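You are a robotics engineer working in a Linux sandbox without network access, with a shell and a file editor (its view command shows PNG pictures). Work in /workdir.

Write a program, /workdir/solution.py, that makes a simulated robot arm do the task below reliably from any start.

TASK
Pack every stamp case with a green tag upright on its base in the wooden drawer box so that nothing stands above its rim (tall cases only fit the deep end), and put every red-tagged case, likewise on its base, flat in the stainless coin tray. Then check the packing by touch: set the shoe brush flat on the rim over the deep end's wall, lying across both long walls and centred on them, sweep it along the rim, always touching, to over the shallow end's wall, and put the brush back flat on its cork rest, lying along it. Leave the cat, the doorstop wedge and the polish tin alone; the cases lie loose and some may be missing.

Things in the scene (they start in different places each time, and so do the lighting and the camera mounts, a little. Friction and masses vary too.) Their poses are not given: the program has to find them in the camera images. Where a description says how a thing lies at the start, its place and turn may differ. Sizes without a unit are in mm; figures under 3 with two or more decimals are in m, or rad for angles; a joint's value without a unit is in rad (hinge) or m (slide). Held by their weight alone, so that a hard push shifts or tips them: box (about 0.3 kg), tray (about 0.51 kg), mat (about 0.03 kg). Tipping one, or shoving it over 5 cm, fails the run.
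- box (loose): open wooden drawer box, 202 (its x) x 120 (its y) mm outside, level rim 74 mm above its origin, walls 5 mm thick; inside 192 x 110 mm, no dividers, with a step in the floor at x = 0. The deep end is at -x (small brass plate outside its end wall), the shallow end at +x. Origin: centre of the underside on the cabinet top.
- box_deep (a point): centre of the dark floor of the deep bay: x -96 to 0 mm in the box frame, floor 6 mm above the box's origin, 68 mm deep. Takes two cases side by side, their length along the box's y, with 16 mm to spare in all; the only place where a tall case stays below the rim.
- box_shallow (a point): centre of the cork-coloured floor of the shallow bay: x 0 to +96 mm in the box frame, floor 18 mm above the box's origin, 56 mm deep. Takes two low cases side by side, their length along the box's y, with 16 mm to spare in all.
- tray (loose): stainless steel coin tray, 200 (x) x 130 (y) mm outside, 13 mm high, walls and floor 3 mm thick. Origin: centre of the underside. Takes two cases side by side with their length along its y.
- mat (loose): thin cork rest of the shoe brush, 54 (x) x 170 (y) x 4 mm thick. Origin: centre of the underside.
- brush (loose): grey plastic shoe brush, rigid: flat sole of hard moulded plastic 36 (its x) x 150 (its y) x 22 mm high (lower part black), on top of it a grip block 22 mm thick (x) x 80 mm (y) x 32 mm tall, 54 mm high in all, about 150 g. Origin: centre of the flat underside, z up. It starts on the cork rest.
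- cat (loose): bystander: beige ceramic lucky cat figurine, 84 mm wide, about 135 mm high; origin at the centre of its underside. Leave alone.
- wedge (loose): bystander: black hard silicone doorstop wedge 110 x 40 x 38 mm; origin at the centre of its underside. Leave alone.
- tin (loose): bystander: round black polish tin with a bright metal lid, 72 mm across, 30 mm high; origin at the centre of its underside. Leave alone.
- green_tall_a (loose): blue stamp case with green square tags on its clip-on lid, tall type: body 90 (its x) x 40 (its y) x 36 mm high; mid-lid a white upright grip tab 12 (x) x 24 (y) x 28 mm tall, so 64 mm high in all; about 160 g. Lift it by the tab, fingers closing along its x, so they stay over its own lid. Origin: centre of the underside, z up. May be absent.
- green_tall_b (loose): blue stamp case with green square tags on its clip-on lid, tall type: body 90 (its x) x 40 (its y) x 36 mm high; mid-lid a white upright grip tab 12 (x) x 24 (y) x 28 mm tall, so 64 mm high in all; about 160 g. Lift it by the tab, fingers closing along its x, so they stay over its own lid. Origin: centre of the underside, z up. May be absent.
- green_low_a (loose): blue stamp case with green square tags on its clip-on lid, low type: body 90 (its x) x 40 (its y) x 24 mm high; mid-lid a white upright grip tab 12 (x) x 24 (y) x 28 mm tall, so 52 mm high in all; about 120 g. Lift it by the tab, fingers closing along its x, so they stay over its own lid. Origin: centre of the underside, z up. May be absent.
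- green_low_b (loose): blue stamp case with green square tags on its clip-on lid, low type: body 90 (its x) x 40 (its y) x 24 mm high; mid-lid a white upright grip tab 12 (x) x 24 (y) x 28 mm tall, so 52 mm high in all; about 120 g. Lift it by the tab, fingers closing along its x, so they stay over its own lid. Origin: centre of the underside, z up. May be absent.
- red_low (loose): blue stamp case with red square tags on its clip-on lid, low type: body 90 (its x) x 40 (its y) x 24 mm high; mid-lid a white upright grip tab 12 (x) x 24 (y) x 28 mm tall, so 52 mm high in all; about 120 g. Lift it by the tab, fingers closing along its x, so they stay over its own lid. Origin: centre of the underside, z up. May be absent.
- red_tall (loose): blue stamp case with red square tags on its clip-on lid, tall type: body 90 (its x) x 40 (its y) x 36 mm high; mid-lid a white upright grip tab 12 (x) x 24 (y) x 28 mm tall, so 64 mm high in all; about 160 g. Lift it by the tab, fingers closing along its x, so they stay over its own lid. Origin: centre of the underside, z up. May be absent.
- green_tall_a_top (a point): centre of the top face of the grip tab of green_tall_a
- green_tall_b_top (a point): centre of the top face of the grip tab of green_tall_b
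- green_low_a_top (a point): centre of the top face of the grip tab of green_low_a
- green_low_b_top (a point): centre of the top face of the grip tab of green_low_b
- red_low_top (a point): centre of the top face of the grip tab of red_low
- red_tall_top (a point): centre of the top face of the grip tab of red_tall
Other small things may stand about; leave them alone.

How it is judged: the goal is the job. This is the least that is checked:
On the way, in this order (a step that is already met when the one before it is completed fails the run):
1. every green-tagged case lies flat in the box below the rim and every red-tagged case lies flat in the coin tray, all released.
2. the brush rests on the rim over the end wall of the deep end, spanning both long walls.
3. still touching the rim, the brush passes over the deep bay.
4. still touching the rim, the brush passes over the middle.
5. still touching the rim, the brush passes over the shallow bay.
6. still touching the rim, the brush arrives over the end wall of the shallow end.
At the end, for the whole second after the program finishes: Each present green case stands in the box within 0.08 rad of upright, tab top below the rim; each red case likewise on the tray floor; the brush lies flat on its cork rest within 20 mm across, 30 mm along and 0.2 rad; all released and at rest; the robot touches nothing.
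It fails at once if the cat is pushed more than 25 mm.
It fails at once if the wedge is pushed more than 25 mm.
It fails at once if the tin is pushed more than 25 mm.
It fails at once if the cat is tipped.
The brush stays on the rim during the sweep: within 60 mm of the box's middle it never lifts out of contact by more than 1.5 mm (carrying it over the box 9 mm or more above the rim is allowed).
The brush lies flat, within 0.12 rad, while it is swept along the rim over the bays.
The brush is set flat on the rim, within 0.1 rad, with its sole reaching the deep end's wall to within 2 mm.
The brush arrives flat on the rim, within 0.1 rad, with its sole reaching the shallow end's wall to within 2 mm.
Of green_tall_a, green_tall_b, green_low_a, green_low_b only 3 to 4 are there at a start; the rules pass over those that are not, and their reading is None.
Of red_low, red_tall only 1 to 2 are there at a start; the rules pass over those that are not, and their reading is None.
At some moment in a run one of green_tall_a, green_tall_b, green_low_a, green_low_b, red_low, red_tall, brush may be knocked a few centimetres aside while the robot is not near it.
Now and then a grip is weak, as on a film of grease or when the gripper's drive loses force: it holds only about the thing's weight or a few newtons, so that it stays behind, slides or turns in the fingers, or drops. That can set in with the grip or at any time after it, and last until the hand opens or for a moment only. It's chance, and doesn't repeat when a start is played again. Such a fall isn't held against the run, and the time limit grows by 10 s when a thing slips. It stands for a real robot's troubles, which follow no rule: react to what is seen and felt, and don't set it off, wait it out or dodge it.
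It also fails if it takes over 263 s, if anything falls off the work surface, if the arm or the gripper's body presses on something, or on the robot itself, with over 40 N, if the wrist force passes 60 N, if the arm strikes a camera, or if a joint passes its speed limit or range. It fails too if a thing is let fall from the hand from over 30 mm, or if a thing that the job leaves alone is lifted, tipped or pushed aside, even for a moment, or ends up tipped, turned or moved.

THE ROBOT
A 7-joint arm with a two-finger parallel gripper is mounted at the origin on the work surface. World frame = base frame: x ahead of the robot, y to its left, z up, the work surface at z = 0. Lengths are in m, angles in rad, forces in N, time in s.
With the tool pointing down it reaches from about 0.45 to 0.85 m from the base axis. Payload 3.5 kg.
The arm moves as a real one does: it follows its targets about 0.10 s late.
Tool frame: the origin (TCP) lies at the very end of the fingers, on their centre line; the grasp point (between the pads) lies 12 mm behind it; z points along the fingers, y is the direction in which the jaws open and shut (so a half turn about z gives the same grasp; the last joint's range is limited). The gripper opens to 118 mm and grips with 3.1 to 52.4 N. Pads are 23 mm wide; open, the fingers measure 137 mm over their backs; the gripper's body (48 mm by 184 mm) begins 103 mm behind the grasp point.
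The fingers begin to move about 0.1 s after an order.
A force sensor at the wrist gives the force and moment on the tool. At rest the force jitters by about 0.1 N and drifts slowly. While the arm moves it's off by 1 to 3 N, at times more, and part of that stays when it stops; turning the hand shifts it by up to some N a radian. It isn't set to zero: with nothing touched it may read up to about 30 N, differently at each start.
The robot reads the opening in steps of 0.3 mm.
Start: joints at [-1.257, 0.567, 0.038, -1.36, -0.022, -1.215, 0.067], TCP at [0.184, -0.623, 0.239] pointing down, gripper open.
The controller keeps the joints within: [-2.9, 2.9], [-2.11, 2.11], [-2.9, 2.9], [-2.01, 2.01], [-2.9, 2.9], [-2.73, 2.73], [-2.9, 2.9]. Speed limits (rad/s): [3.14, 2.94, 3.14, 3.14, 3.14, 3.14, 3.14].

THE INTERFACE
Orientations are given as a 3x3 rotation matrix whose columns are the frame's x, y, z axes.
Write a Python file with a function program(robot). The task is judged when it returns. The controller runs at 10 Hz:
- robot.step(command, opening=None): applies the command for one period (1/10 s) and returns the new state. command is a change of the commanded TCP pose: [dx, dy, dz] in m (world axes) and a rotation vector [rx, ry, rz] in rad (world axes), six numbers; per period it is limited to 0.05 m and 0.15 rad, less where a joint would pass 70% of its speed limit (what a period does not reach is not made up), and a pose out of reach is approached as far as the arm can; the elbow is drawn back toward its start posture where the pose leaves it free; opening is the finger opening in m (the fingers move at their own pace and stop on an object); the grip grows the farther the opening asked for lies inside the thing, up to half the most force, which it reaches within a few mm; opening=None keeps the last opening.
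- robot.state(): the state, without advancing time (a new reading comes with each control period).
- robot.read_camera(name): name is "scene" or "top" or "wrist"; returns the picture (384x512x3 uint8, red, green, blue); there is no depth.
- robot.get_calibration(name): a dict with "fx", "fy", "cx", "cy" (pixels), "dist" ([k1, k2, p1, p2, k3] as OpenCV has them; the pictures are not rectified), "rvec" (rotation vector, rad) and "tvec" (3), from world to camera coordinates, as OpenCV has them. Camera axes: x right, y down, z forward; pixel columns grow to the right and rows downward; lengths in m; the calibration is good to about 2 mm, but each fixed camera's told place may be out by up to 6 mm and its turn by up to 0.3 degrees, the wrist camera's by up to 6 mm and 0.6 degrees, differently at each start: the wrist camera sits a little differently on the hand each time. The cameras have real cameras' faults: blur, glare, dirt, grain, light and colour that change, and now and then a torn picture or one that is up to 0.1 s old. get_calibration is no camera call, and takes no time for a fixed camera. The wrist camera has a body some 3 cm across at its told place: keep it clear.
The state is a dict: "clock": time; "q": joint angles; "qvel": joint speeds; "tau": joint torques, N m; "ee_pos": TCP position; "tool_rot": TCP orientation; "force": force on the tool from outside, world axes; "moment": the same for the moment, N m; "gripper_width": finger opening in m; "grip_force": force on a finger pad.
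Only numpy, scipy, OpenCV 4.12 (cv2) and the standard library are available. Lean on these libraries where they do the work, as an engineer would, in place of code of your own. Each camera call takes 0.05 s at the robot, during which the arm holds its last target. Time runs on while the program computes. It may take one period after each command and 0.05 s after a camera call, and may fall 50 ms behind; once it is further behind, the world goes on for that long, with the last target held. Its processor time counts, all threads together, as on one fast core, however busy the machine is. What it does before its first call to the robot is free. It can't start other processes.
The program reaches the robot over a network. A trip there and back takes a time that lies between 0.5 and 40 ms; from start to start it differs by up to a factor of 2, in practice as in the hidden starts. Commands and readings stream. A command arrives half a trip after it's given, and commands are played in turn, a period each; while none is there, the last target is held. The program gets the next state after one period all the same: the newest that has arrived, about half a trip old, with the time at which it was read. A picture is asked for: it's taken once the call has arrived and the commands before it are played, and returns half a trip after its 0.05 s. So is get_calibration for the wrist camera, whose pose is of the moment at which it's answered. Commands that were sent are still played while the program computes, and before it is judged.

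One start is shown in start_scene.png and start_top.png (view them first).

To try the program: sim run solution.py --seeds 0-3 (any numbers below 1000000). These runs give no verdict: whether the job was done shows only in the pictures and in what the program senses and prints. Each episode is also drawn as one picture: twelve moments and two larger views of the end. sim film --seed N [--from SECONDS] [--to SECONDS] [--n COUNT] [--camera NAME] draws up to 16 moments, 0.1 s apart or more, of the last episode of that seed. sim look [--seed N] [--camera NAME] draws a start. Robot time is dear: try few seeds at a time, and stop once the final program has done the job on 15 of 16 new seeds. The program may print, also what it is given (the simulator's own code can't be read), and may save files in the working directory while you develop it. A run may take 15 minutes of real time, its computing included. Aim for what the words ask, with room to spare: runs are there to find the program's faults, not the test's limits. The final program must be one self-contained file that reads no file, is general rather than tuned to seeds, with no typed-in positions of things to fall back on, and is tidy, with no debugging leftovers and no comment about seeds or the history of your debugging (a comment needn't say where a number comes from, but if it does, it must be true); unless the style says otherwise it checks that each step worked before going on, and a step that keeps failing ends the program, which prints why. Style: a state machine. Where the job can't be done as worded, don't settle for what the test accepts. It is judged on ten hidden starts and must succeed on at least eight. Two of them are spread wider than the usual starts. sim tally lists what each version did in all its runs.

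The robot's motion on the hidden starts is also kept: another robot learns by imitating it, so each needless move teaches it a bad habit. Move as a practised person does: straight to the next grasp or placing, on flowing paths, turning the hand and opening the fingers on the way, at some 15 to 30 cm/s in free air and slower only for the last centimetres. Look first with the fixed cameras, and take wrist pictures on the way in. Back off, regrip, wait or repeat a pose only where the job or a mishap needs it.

View /workdir/start_scene.png

View /workdir/start_top.png

```bash
cd /workdir; ls -la; sim --help; sim run --help; sim look --help; sim film --help; nproc; python3 -V; python3 -c "import cv2,scipy,numpy;print(cv2.__version__,scipy.__version__,numpy.__version__)"
```

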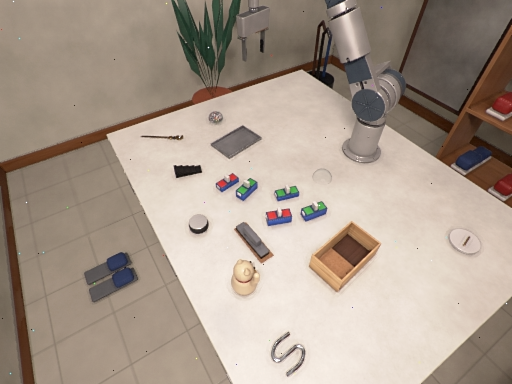

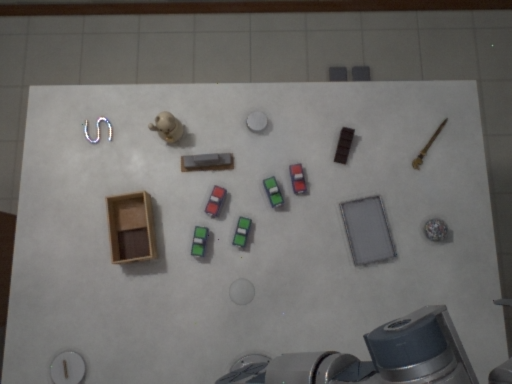

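```text
total 444
drwxr-xr-x  3 agent agent   4096 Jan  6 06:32 .
drwxr-xr-x 23 root  root    4096 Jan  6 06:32 ..
drwxr-xr-x  2 agent agent   4096 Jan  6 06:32 pics
-rw-r--r--  1 agent agent 241905 Jan  1  1970 start_scene.png
-rw-r--r--  1 agent agent 196401 Jan  1  1970 start_top.png
usage: sim [-h] {run,look,film,tally} ...

positional arguments:
  {run,look,film,tally}

options:
  -h, --help            show this help message and exit
usage: sim run [-h] [--seeds SEEDS] [--film] program

positional arguments:
  program

options:
  -h, --help     show this help message and exit
  --seeds SEEDS
  --film
usage: sim look [-h] [--seed SEED] [--camera CAMERA]

options:
  -h, --help       show this help message and exit
  --seed SEED
  --camera CAMERA
usage: sim film [-h] [--seed SEED] [--from START] [--to STOP] [--n N]
                [--camera CAMERA]

options:
  -h, --help       show this help message and exit
  --seed SEED
  --from START
  --to STOP
  --n N
  --camera CAMERA
4
Python 3.13.15
4.12.0 1.16.1 2.3.5
```

```bash
cd /workdir; mkdir -p dev data; cat > dev/grab.py <<'E'
import numpy as np, cv2, pickle, time, os
def program(robot):
    d={}
    s=robot.state(); print(s)
    for n in ("scene","top","wrist"):
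        d[n]=[robot.read_camera(n) for _ in range(3)]
        d[n+"_cal"]=robot.get_calibration(n); print(n,d[n+"_cal"])
    d["state"]=robot.state()
    print(os.getcwd(), dir(robot))
    i=0
    while os.path.exists(f"data/g{i}.pkl"): i+=1
    pickle.dump(d,open(f"data/g{i}.pkl","wb"))
E
time sim run dev/grab.py --seeds 0; ls data pics; sim tally
```

```bash
cd /workdir; sim look --seed 1; sim look --seed 1 --camera wrist; ls pics
```

```text
seed 0: ran (2.12 s)
  peaks (forces smoothed over 0.04 s; joint_speed as a share of its limit): {'wrist_N': 0.02, 'joint_speed': 0.0}
  printed:
    {'clock': 0.0, 'q': array([-1.25720886,  0.56743768,  0.03862035, -1.36060682, -0.02201575,
           -1.215322  ,  0.06701668]), 'qvel': array([-0.00119817, -0.00021466, -0.00072652,  0.00043054,  0.00069574,
            0.00174147,  0.00038578]), 'tau': array([-5.53816129e-02, -3.92991769e+01, -1.62820001e+00,  1.18319389e+01,
           -5.70815394e-01, -2.04123092e-03,  5.34022438e-02]), 'ee_pos': array([ 0.18383587, -0.6231645 ,  0.23776261]), 'tool_rot': array([[ 2.82917420e-01, -9.59144207e-01, -3.52463470e-04],
           [-9.59143306e-01, -2.82917637e-01,  1.31483329e-03],
           [-1.36083286e-03, -3.39262633e-05, -9.99999073e-01]]), 'force': array([  7.64570268,  14.98953619, -25.1262584 ]), 'moment': array([ 0.5084416 , -0.01905827,  0.14144277]), 'grip_force': 0.0, 'gripper_width': 0.117936}
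    scene {'fx': 313.136, 'fy': 312.77600000000007, 'cx': 255.148, 'cy': 190.724, 'dist': array([-0.05472,  0.0615 ,  0.0004 ,  0.00075, -0.02051]), 'rvec': array([ 0.72403079,  2.68899664, -0.98521252]), 'tvec': array([ 0.48655558, -0.17556707,  1.42928259])}
    top {'fx': 428.312, 'fy': 428.312, 'cx': 255.5, 'cy': 191.5, 'dist': array([0., 0., 0., 0., 0.]), 'rvec': array([ 2.08983364, -2.141997  ,  0.21303684]), 'tvec': array([-0.00327651,  0.58198847,  1.22298531])}
    wrist {'fx': 314.48, 'fy': 314.088, 'cx': 257.284, 'cy': 192.7, 'dist': array([-5.357e-02,  5.939e-02, -7.800e-04, -1.000e-05, -2.017e-02]), 'rvec': array([-0.43807391,  3.03888947,  0.42851424]), 'tvec': array([-0.01715124,  0.58819192,  0.60904889])}
    /workdir ['Unreachable', '__class__', '__delattr__', '__dict__', '__dir__', '__doc__', '__eq__', '__format__', '__ge__', '__getattribute__', '__getstate__', '__gt__', '__hash__', '__init__', '__init_subclass__', '__le__', '__lt__', '__module__', '__ne__', '__new__', '__reduce__', '__reduce_ex__', '__repr__', '__setattr__', '__sizeof__', '__str__', '__subclasshook__', '__weakref__', 'get_calibration', 'read_camera', 'state', 'step']
1 run
data:
g0.pkl

pics:
version 1, dev/grab.py: 1 runs, on seeds 0; peak wrist force 0 N, highest fall 0 mm, largest shift of a thing to be left alone 0 mm
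The program as it stands hasn't run.

real	0m8.837s
user	0m0.037s
sys	0m0.008s
```

```text
picture: /workdir/pics/look_1.png
picture: /workdir/pics/look_2.png
look_1.png
look_2.png
```

```bash
cd /workdir; sim run dev/grab.py --seeds 1-11 | grep -E "^seed|run"; cat > dev/v.py <<'E'
import pickle,cv2,numpy as np,glob
np.set_printoptions(precision=4,suppress=True)
for i in range(12):
    d=pickle.load(open(f"data/g{i}.pkl","rb"))
    o=[]
    for n in ("scene","top","wrist"):
        c=d[n+"_cal"];R=cv2.Rodrigues(c["rvec"])[0];p=-R.T@c["tvec"]
        if n=="wrist":
            s=d["state"];print(n,s["tool_rot"].T@(p-s["ee_pos"]),(s["tool_rot"].T@R.T).ravel(),c['fx'])
        else: print(n,p,R[2],c['fx'],c['dist'])
for n in ("scene","top"):
    ims=[pickle.load(open(f"data/g{i}.pkl","rb"))[n][0][...,::-1] for i in range(12)]
    cv2.imwrite(f"pics/all_{n}.png",np.vstack([np.hstack(ims[k*3:k*3+3]) for k in range(4)]))
E
python3 dev/v.py; ls pics
```

View /workdir/pics/look_2.png

View /workdir/pics/all_top.png

View /workdir/pics/all_scene.png

```text
seed 1: ran (1.98 s)
seed 2: ran (2.13 s)
seed 3: ran (1.97 s)
seed 4: ran (2.01 s)
seed 5: ran (2.06 s)
seed 6: ran (2.04 s)
seed 7: ran (2.02 s)
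seed 8: ran (2.14 s)
seed 9: ran (2.03 s)
seed 10: ran (2.02 s)
seed 11: ran (2.01 s)
11 run
scene [0.9612 0.6654 0.9715] [-0.3319 -0.5562 -0.7619] 313.136 [-0.0547  0.0615  0.0004  0.0008 -0.0205]
top [ 0.3266 -0.0142  1.3144] [ 0.1991 -0.0027 -0.98  ] 428.312 [0. 0. 0. 0. 0.]
wrist [ 0.0838  0.0167 -0.1849] [-0.0003 -0.9613 -0.2755  1.     -0.0007  0.0015 -0.0017 -0.2755  0.9613] 314.48
scene [0.964  0.6439 0.9331] [-0.3427 -0.55   -0.7616] 313.136 [-0.0547  0.0615  0.0004  0.0008 -0.0205]
top [ 0.3091 -0.0036  1.3354] [ 0.2061  0.0012 -0.9785] 428.312 [0. 0. 0. 0. 0.]
wrist [ 0.0838  0.0167 -0.1848] [-0.0003 -0.9613 -0.2755  1.     -0.0007  0.0015 -0.0017 -0.2755  0.9613] 314.48
scene [0.9797 0.6561 0.9585] [-0.3337 -0.5617 -0.7571] 313.136 [-0.0547  0.0615  0.0004  0.0008 -0.0205]
top [ 0.3336 -0.0034  1.3416] [ 0.1753  0.0088 -0.9845] 428.312 [0. 0. 0. 0. 0.]
wrist [ 0.0838  0.0167 -0.1849] [-0.0003 -0.9613 -0.2755  1.     -0.0007  0.0015 -0.0017 -0.2755  0.9613] 314.48
scene [0.9773 0.6812 0.9582] [-0.3535 -0.5609 -0.7486] 313.136 [-0.0547  0.0615  0.0004  0.0008 -0.0205]
top [ 0.3102 -0.0167  1.3388] [ 0.2069  0.0137 -0.9783] 428.312 [0. 0. 0. 0. 0.]
wrist [ 0.0838  0.0167 -0.1849] [-0.0003 -0.9613 -0.2754  1.     -0.0007  0.0015 -0.0017 -0.2754  0.9613] 314.48
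scene [0.9805 0.6715 0.9573] [-0.3319 -0.5697 -0.7518] 313.136 [-0.0547  0.0615  0.0004  0.0008 -0.0205]
top [0.3205 0.0134 1.3407] [ 0.2025 -0.0221 -0.979 ] 428.312 [0. 0. 0. 0. 0.]
wrist [ 0.0838  0.0167 -0.1849] [-0.0002 -0.9613 -0.2754  1.     -0.0007  0.0015 -0.0017 -0.2754  0.9613] 314.48
scene [0.9675 0.6532 0.9574] [-0.3236 -0.5687 -0.7562] 313.136 [-0.0547  0.0615  0.0004  0.0008 -0.0205]
top [0.3191 0.0082 1.3265] [ 0.1956 -0.0172 -0.9805] 428.312 [0. 0. 0. 0. 0.]
wrist [ 0.0838  0.0167 -0.1849] [-0.0003 -0.9613 -0.2755  1.     -0.0007  0.0015 -0.0017 -0.2755  0.9613] 314.48
scene [0.9629 0.6596 0.964 ] [-0.3308 -0.5535 -0.7644] 313.136 [-0.0547  0.0615  0.0004  0.0008 -0.0205]
top [ 0.3462 -0.0177  1.3289] [ 0.185  -0.0015 -0.9827] 428.312 [0. 0. 0. 0. 0.]
wrist [ 0.0838  0.0167 -0.1849] [-0.0003 -0.9613 -0.2755  1.     -0.0007  0.0015 -0.0017 -0.2755  0.9613] 314.48
scene [0.9554 0.6482 0.9325] [-0.3284 -0.5719 -0.7517] 313.136 [-0.0547  0.0615  0.0004  0.0008 -0.0205]
top [ 0.3059 -0.013   1.3194] [ 0.2106  0.0153 -0.9775] 428.312 [0. 0. 0. 0. 0.]
wrist [ 0.0838  0.0167 -0.1848] [-0.0003 -0.9613 -0.2755  1.     -0.0007  0.0015 -0.0017 -0.2755  0.9613] 314.48
scene [0.9945 0.6646 0.9321] [-0.3653 -0.5804 -0.7278] 313.136 [-0.0547  0.0615  0.0004  0.0008 -0.0205]
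top [0.3411 0.0049 1.3313] [ 0.1848 -0.0225 -0.9825] 428.312 [0. 0. 0. 0. 0.]
wrist [ 0.0838  0.0167 -0.1849] [-0.0003 -0.9613 -0.2755  1.     -0.0007  0.0015 -0.0017 -0.2755  0.9613] 314.48
scene [0.9687 0.6724 0.9442] [-0.3298 -0.5748 -0.7489] 313.136 [-0.0547  0.0615  0.0004  0.0008 -0.0205]
top [ 0.3195 -0.0043  1.3401] [ 0.2067 -0.0047 -0.9784] 428.312 [0. 0. 0. 0. 0.]
wrist [ 0.0838  0.0167 -0.1849] [-0.0003 -0.9613 -0.2755  1.     -0.0007  0.0015 -0.0017 -0.2755  0.9613] 314.48
scene [0.9644 0.6703 0.9556] [-0.3137 -0.5627 -0.7648] 313.136 [-0.0547  0.0615  0.0004  0.0008 -0.0205]
top [ 0.3459 -0.0133  1.3457] [ 0.1639 -0.0056 -0.9865] 428.312 [0. 0. 0. 0. 0.]
wrist [ 0.0838  0.0167 -0.1849] [-0.0002 -0.9613 -0.2755  1.     -0.0007  0.0015 -0.0017 -0.2755  0.9613] 314.48
scene [0.9559 0.6818 0.9565] [-0.3337 -0.5709 -0.7501] 313.136 [-0.0547  0.0615  0.0004  0.0008 -0.0205]
top [ 0.3161 -0.0117  1.346 ] [ 0.1977  0.0122 -0.9802] 428.312 [0. 0. 0. 0. 0.]
wrist [ 0.0838  0.0167 -0.1849] [-0.0003 -0.9613 -0.2755  1.     -0.0007  0.0015 -0.0017 -0.2755  0.9613] 314.48
all_scene.png
all_top.png
look_1.png
look_2.png
```

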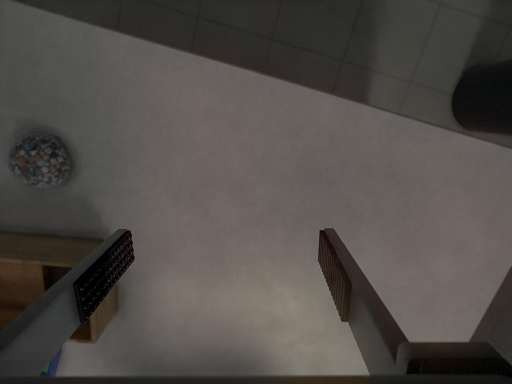

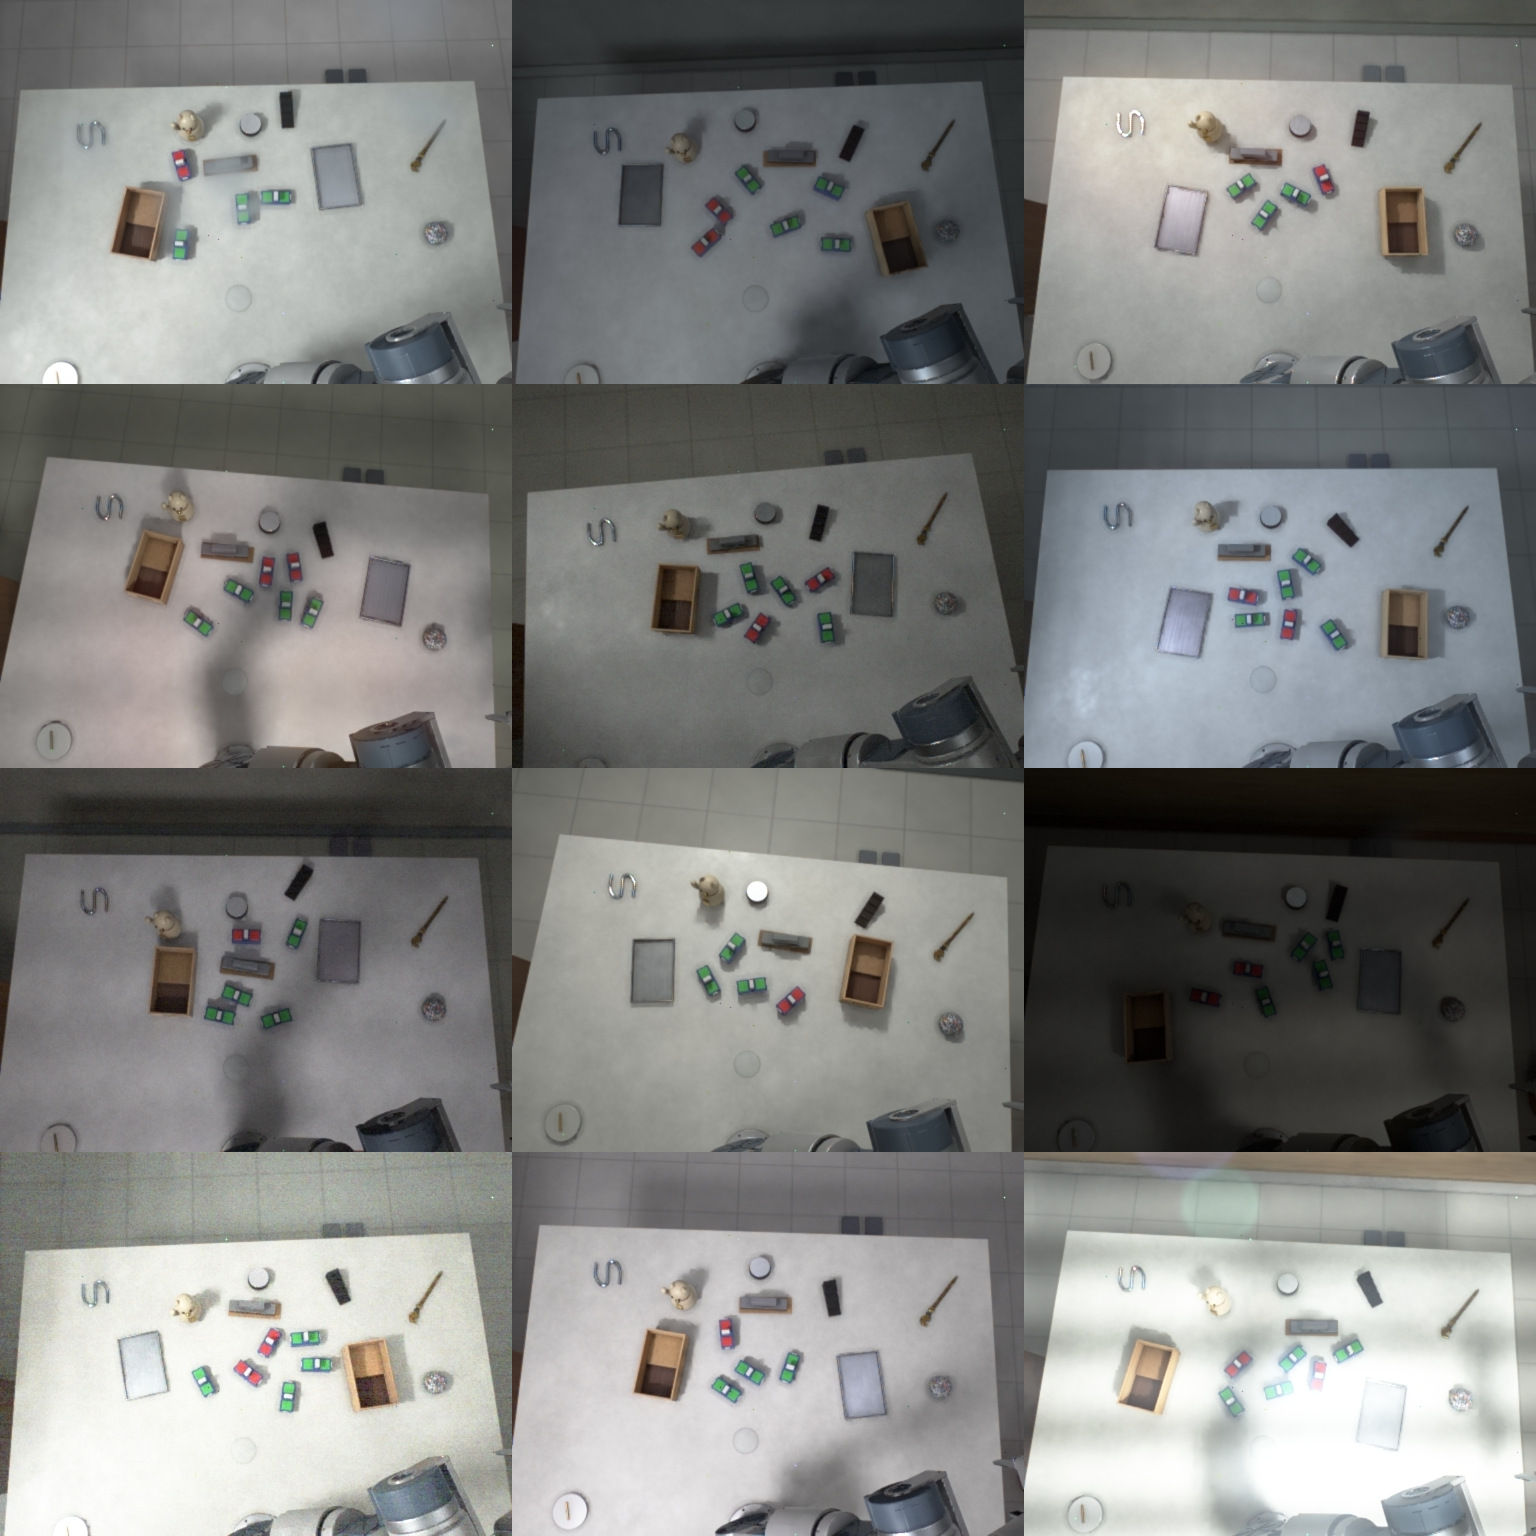

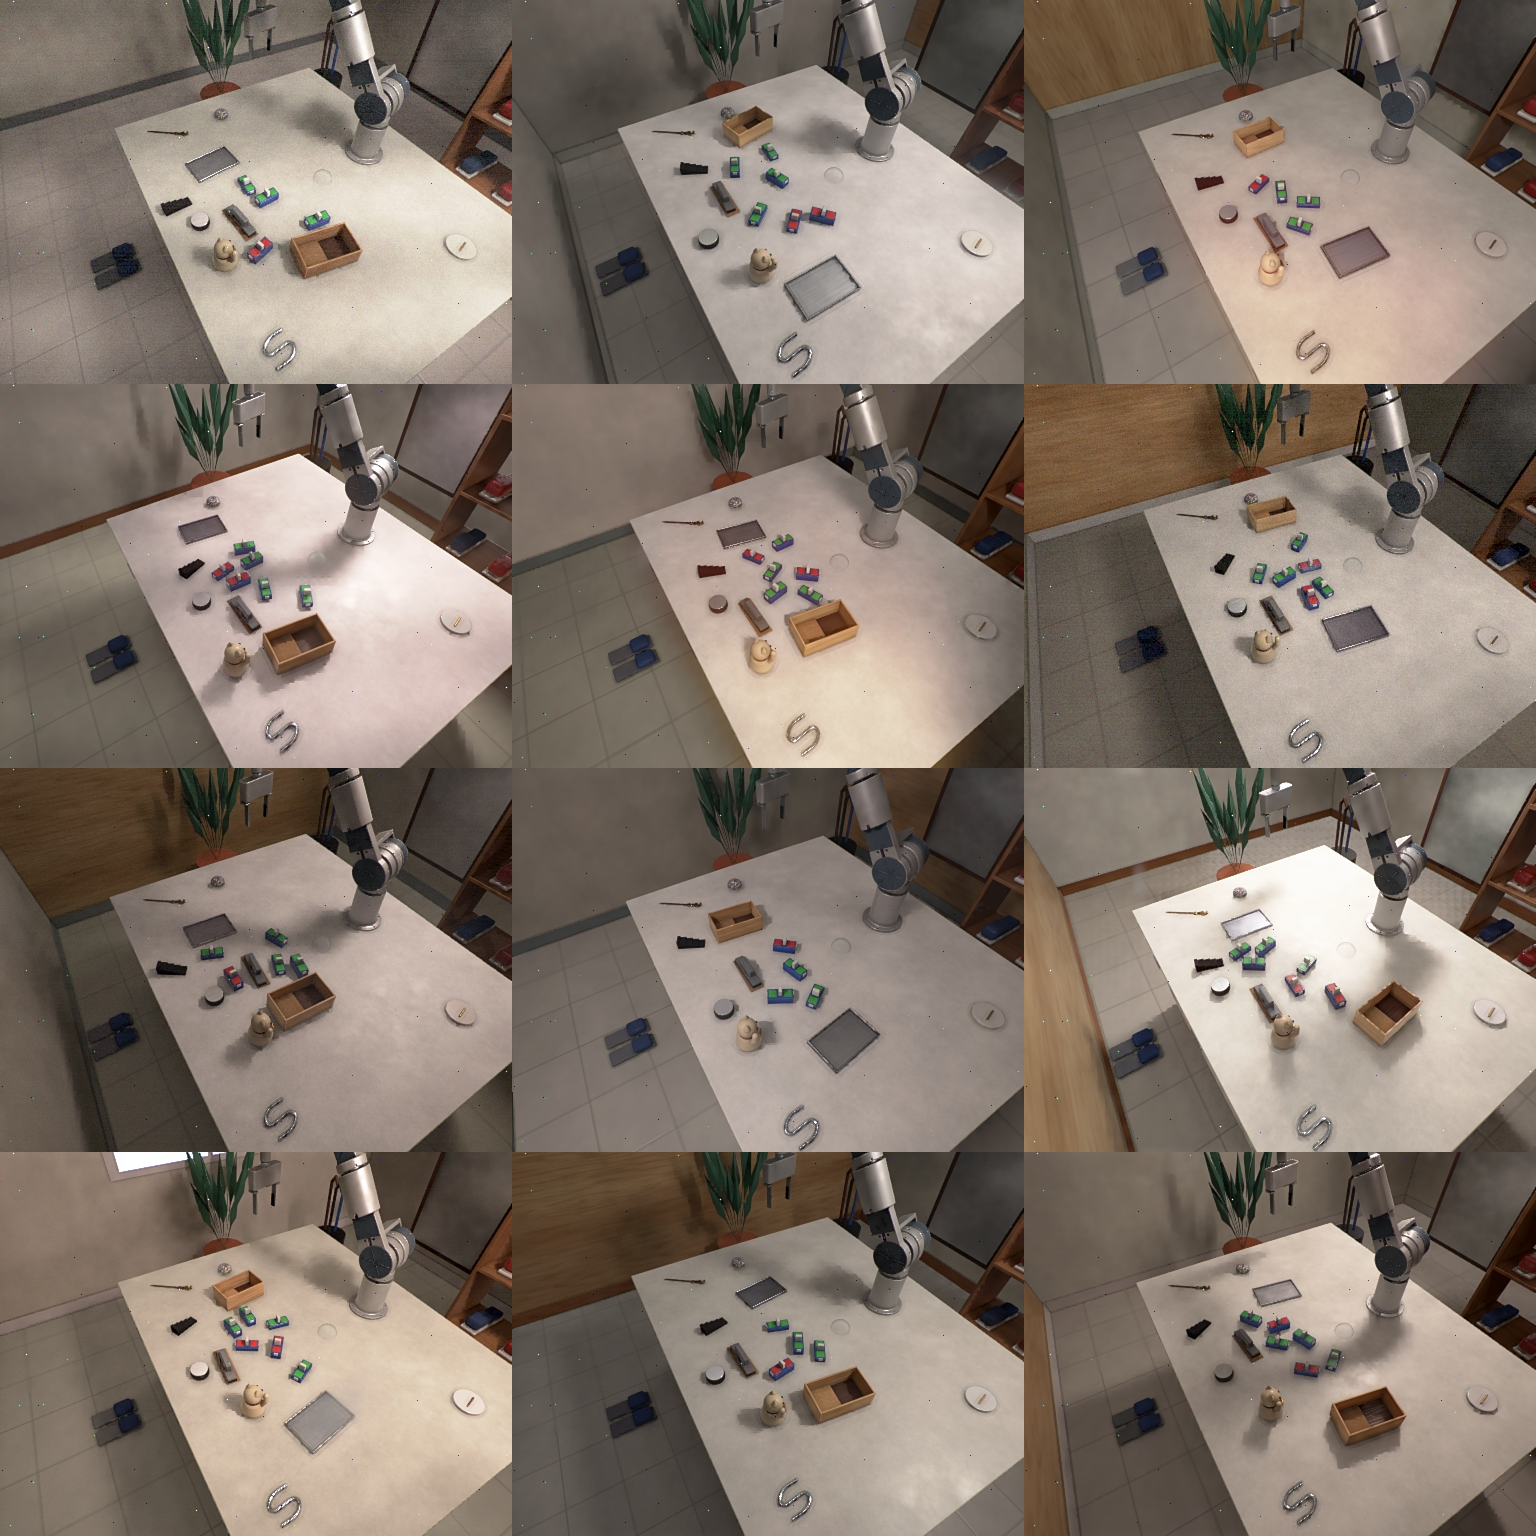

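```bash
cd /workdir; cat > dev/ortho.py <<'E'
import pickle,cv2,numpy as np,sys
def ortho(img,c,z,res=0.001):
    xs=np.arange(0.95,0.3,-res);ys=np.arange(0.55,-0.55,-res)
    X,Y=np.meshgrid(xs,ys,indexing="ij")
    P=np.stack([X,Y,np.full_like(X,z)],-1).reshape(-1,3)
    uv=cv2.projectPoints(P,c["rvec"],c["tvec"],np.array([[c["fx"],0,c["cx"]],[0,c["fy"],c["cy"]],[0,0,1]]),c["dist"])[0].reshape(*X.shape,2).astype(np.float32)
    return cv2.remap(img,uv,None,cv2.INTER_CUBIC)
d=pickle.load(open(f"data/g{sys.argv[1]}.pkl","rb"))
cv2.imwrite("pics/o.png",np.vstack([ortho(d[n][0],d[n+"_cal"],0.03) for n in("top","scene")])[...,::-1])
E
python3 dev/ortho.py 2
```

View /workdir/pics/o.png

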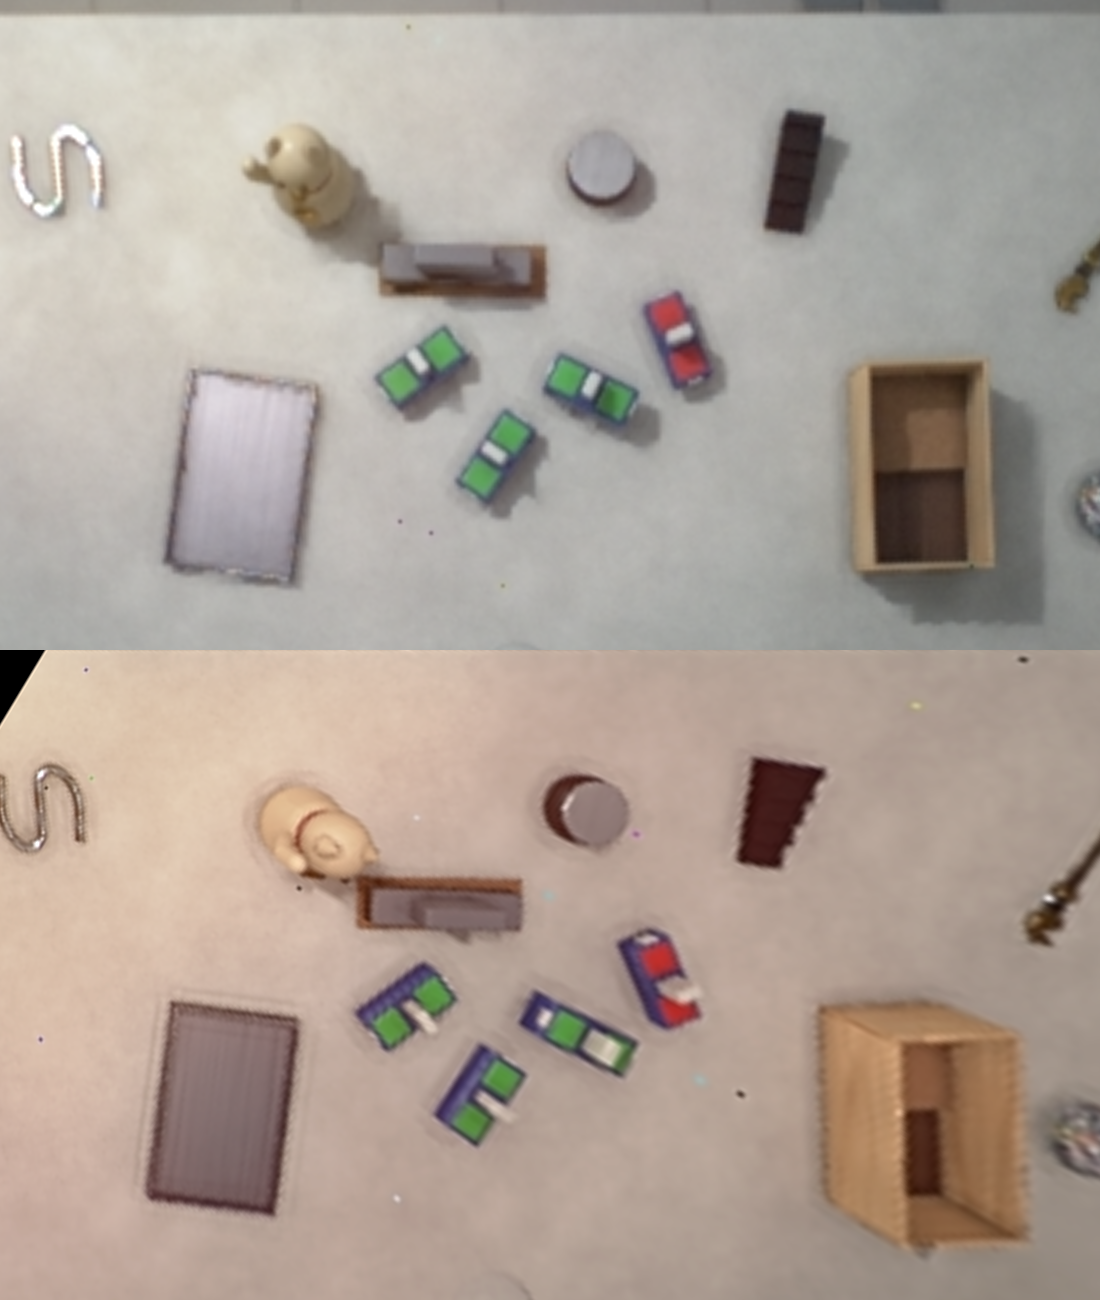

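```bash
cd /workdir; cat > dev/explore.py <<'E'
import numpy as np, cv2, pickle
from scipy.spatial.transform import Rotation as Rot
def down(y):
    c,s=np.cos(y),np.sin(y); return np.array([[c,s,0],[s,-c,0],[0,0,-1.]])
def program(robot):
    s=robot.state(); P=s["ee_pos"].copy(); R=s["tool_rot"].copy()
    log=[];pics=[]
    def step(p,r,o=None):
        nonlocal P,R
        s=robot.step(np.r_[p-P,Rot.from_matrix(r@R.T).as_rotvec()],o);P=p.copy();R=r
        log.append((P.copy(),R.copy(),o,s));return s
    def go(p,yaw,T,o=None,hold=4):
        p=np.array(p,float);p0=P.copy();R0=R;w=Rot.from_matrix(down(yaw)@R0.T).as_rotvec();n=int(T*10)
        for i in range(1,n+1):
            u=i/n;u=u*u*(3-2*u)
            step(p0+u*(p-p0),Rot.from_rotvec(u*w).as_matrix()@R0,o)
        for i in range(hold): step(P,R,o)
    def pic(t):
        s0=robot.state();im=robot.read_camera("wrist");s1=robot.state();c=robot.get_calibration("wrist");s2=robot.state()
        print(t,s0["clock"],s1["clock"],s2["clock"],s2["ee_pos"]-P,s2["gripper_width"],s2["grip_force"],s2["force"])
        pics.append((t,im,c,s2))
    pic("start")
    go([0.47,-0.355,0.2],0,2.5,0.04);pic("box20")
    go([0.47,-0.355,0.13],0,1);pic("box13")
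    y=np.radians(68-90)
    go([0.563,-0.042,0.16],y,2);pic("case16")
    go([0.563,-0.042,0.10],y,1);pic("case10")
    go([0.563,-0.042,0.043],y,1);pic("case4")
    go([0.563,-0.042,0.043],y,.1,0.0,8);pic("closed")
    go([0.563,-0.042,0.14],y,1);pic("lift")
    go([0.43,-0.355,0.14],0,2);pic("heldbox")
    go([0.563,-0.042,0.047],y,.1*30,hold=4) if False else None
    go([0.563,-0.042,0.14],y,2)
    go([0.563,-0.042,0.046],y,1)
    f0=robot.state()["force"]
    for i in range(30):
        s=step(P-[0,0,0.0003],R);print(round(P[2],4),np.round(s["ee_pos"][2],5),np.round(s["force"]-f0,2))
        if s["force"][2]-f0[2]>15:break
    go(P+[0,0,0.001],y,.2,0.04,6)
    go([0.563,-0.042,0.14],y,1)
    go([0.48,0.31,0.13],0,2);pic("tray")
    go([0.685,0.093,0.12],np.pi/2,2,0.06);pic("brush12")
    go([0.685,0.093,0.12],np.pi/2,.1,0.118,8);pic("brush12o")
    go([0.685,0.093,0.034],np.pi/2,1.2,0.06);pic("brush3")
    go(P,np.pi/2,.1,0.0,8);pic("brushclosed")
    go([0.685,0.093,0.13],np.pi/2,1);pic("brushlift")
    go([0.40,-0.355,0.14],-np.pi/2,4);pic("brushbox")
    pickle.dump((log,pics),open("data/ex.pkl","wb"))
E
sim run dev/explore.py --seeds 2; python3 - <<'E'
import pickle,cv2,numpy as np
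log,pics=pickle.load(open("/workdir/data/ex.pkl","rb"))
ims=[p[1][...,::-1] for p in pics[1:]];ims+=[ims[0]*0]*(-len(ims)%3)
cv2.imwrite("/workdir/pics/w.png",np.vstack([np.hstack(ims[k:k+3]) for k in range(0,len(ims),3)]))
E
```

View /workdir/pics/w.png

```text
seed 2: stopped at 31.50 s: the force at the wrist passed 60 N (31.5 s)
  peaks (forces smoothed over 0.04 s; joint_speed as a share of its limit): {'wrist_N': 61.49, 'joint_speed': 0.44}
  printed:
    start 0.0 0.075 0.1083 [-9.63123866e-06  4.23476215e-06 -4.13696427e-06] 0.117936 0.0 [ -0.60812457  -5.62783323 -21.47933083]
    box20 3.0083 3.1083 3.1417 [-1.26651897e-05 -5.13878930e-04  7.07009376e-04] 0.039984 0.0 [ -0.70266673  -5.17015394 -21.55417625]
    box13 4.5417 4.6417 4.675 [-0.00190851  0.0009749  -0.00039532] 0.039984 0.0 [ -0.56824646  -5.0402443  -21.14152877]
    case16 7.075 7.1667 7.2 [ 1.15816985e-05 -8.40037319e-04  7.71699374e-04] 0.039984 0.0 [ -0.50340347  -5.37498167 -21.37528122]
    case10 8.6 8.6917 8.7333 [-0.00013212 -0.00029239  0.00073924] 0.039984 0.0 [ -0.48615974  -5.20973603 -21.52297643]
    case4 10.1333 10.225 10.2667 [-0.00045325 -0.00027829  0.00022044] 0.039984 0.08936588797951117 [ -0.35082368  -5.23532153 -21.71310382]
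    closed 11.1667 11.2583 11.3 [-0.00075492 -0.00028687  0.00038488] 0.000336 0.0 [ -0.53596682  -5.25132615 -21.48419497]
    lift 12.7 12.7917 12.8333 [-7.83392767e-05 -3.05275064e-04  8.65372835e-04] 0.000336 0.0 [ -0.49156714  -5.17184436 -21.53910634]
    heldbox 15.2333 15.325 15.3667 [-0.00032582 -0.00117016  0.00081517] 0.000336 0.0 [ -0.84087309  -4.83261819 -21.22574257]
    0.0457 0.0465 [ 0.01 -0.   -0.07]
    0.0454 0.04649 [ 0.06 -0.03 -0.11]
    0.0451 0.04647 [ 0.2   0.07 -0.01]
    0.0448 0.04619 [-0.09  0.03 -0.28]
    0.0445 0.04609 [ 0.04 -0.04 -0.08]
    0.0442 0.04607 [ 0.05  0.08 -0.02]
    0.0439 0.04554 [-0.09  0.14 -0.24]
    0.0436 0.04491 [-0.02  0.05 -0.34]
    0.0433 0.04454 [ 0.08  0.03 -0.12]
    0.043 0.04427 [-0.01 -0.11 -0.16]
    0.0427 0.04373 [-0.05  0.12 -0.36]
    0.0424 0.04342 [-0.08 -0.04 -0.29]
    0.0421 0.04317 [ 0.    0.06 -0.22]
    0.0418 0.04291 [ 0.06 -0.12 -0.38]
    0.0415 0.04265 [ 0.11 -0.05 -0.23]
    0.0412 0.04239 [ 0.14 -0.02 -0.19]
    0.0409 0.04213 [ 0.   -0.26 -0.19]
    0.0406 0.0416 [ 0.07 -0.19 -0.14]
    0.0403 0.04132 [ 0.06  0.06 -0.14]
    0.04 0.04108 [ 0.03 -0.   -0.08]
    0.0397 0.04083 [-0.03  0.04 -0.21]
    0.0394 0.04058 [-0.04  0.06 -0.17]
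    0.0391 0.04032 [-0.03 -0.01 -0.23]
    0.0388 0.04006 [ 0.03 -0.05 -0.18]
    0.0385 0.03964 [-0.25 -0.01  0.07]
    0.0382 0.03923 [ 0.04 -0.12 -0.06]
    0.0379 0.03897 [ 0.13 -0.18 -0.05]
    0.0376 0.0387 [-0.02 -0.22  0.  ]
    0.0373 0.03845 [ 0.2  -0.25  0.05]
    0.037 0.0382 [ 0.05 -0.19 -0.02]
    tray 26.7667 26.8583 26.9 [ 9.23362688e-05 -1.32258546e-04  7.80615681e-04] 0.039984 0.0 [ -0.77484888  -5.28342564 -21.38581219]
    brush12 29.3 29.4 29.4333 [-0.0002643  -0.00129134  0.00086211] 0.060143999999999996 0.0 [ -1.47858497  -5.03416856 -21.41060805]
    brush12o 30.3333 30.4333 30.4667 [-0.0001416  -0.00036735  0.0007354 ] 0.117936 0.0 [ -1.4932321   -5.14517815 -21.4160804 ]
seed 2 drawn, picture: /workdir/pics/film_13_2.png
1 run
Traceback (most recent call last):
  File "<stdin>", line 2, in <module>
FileNotFoundError: [Errno 2] No such file or directory: '/workdir/data/ex.pkl'
```

```text
The path /workdir/pics/w.png does not exist. Please provide a valid path.
```

View /workdir/pics/film_13_2.png

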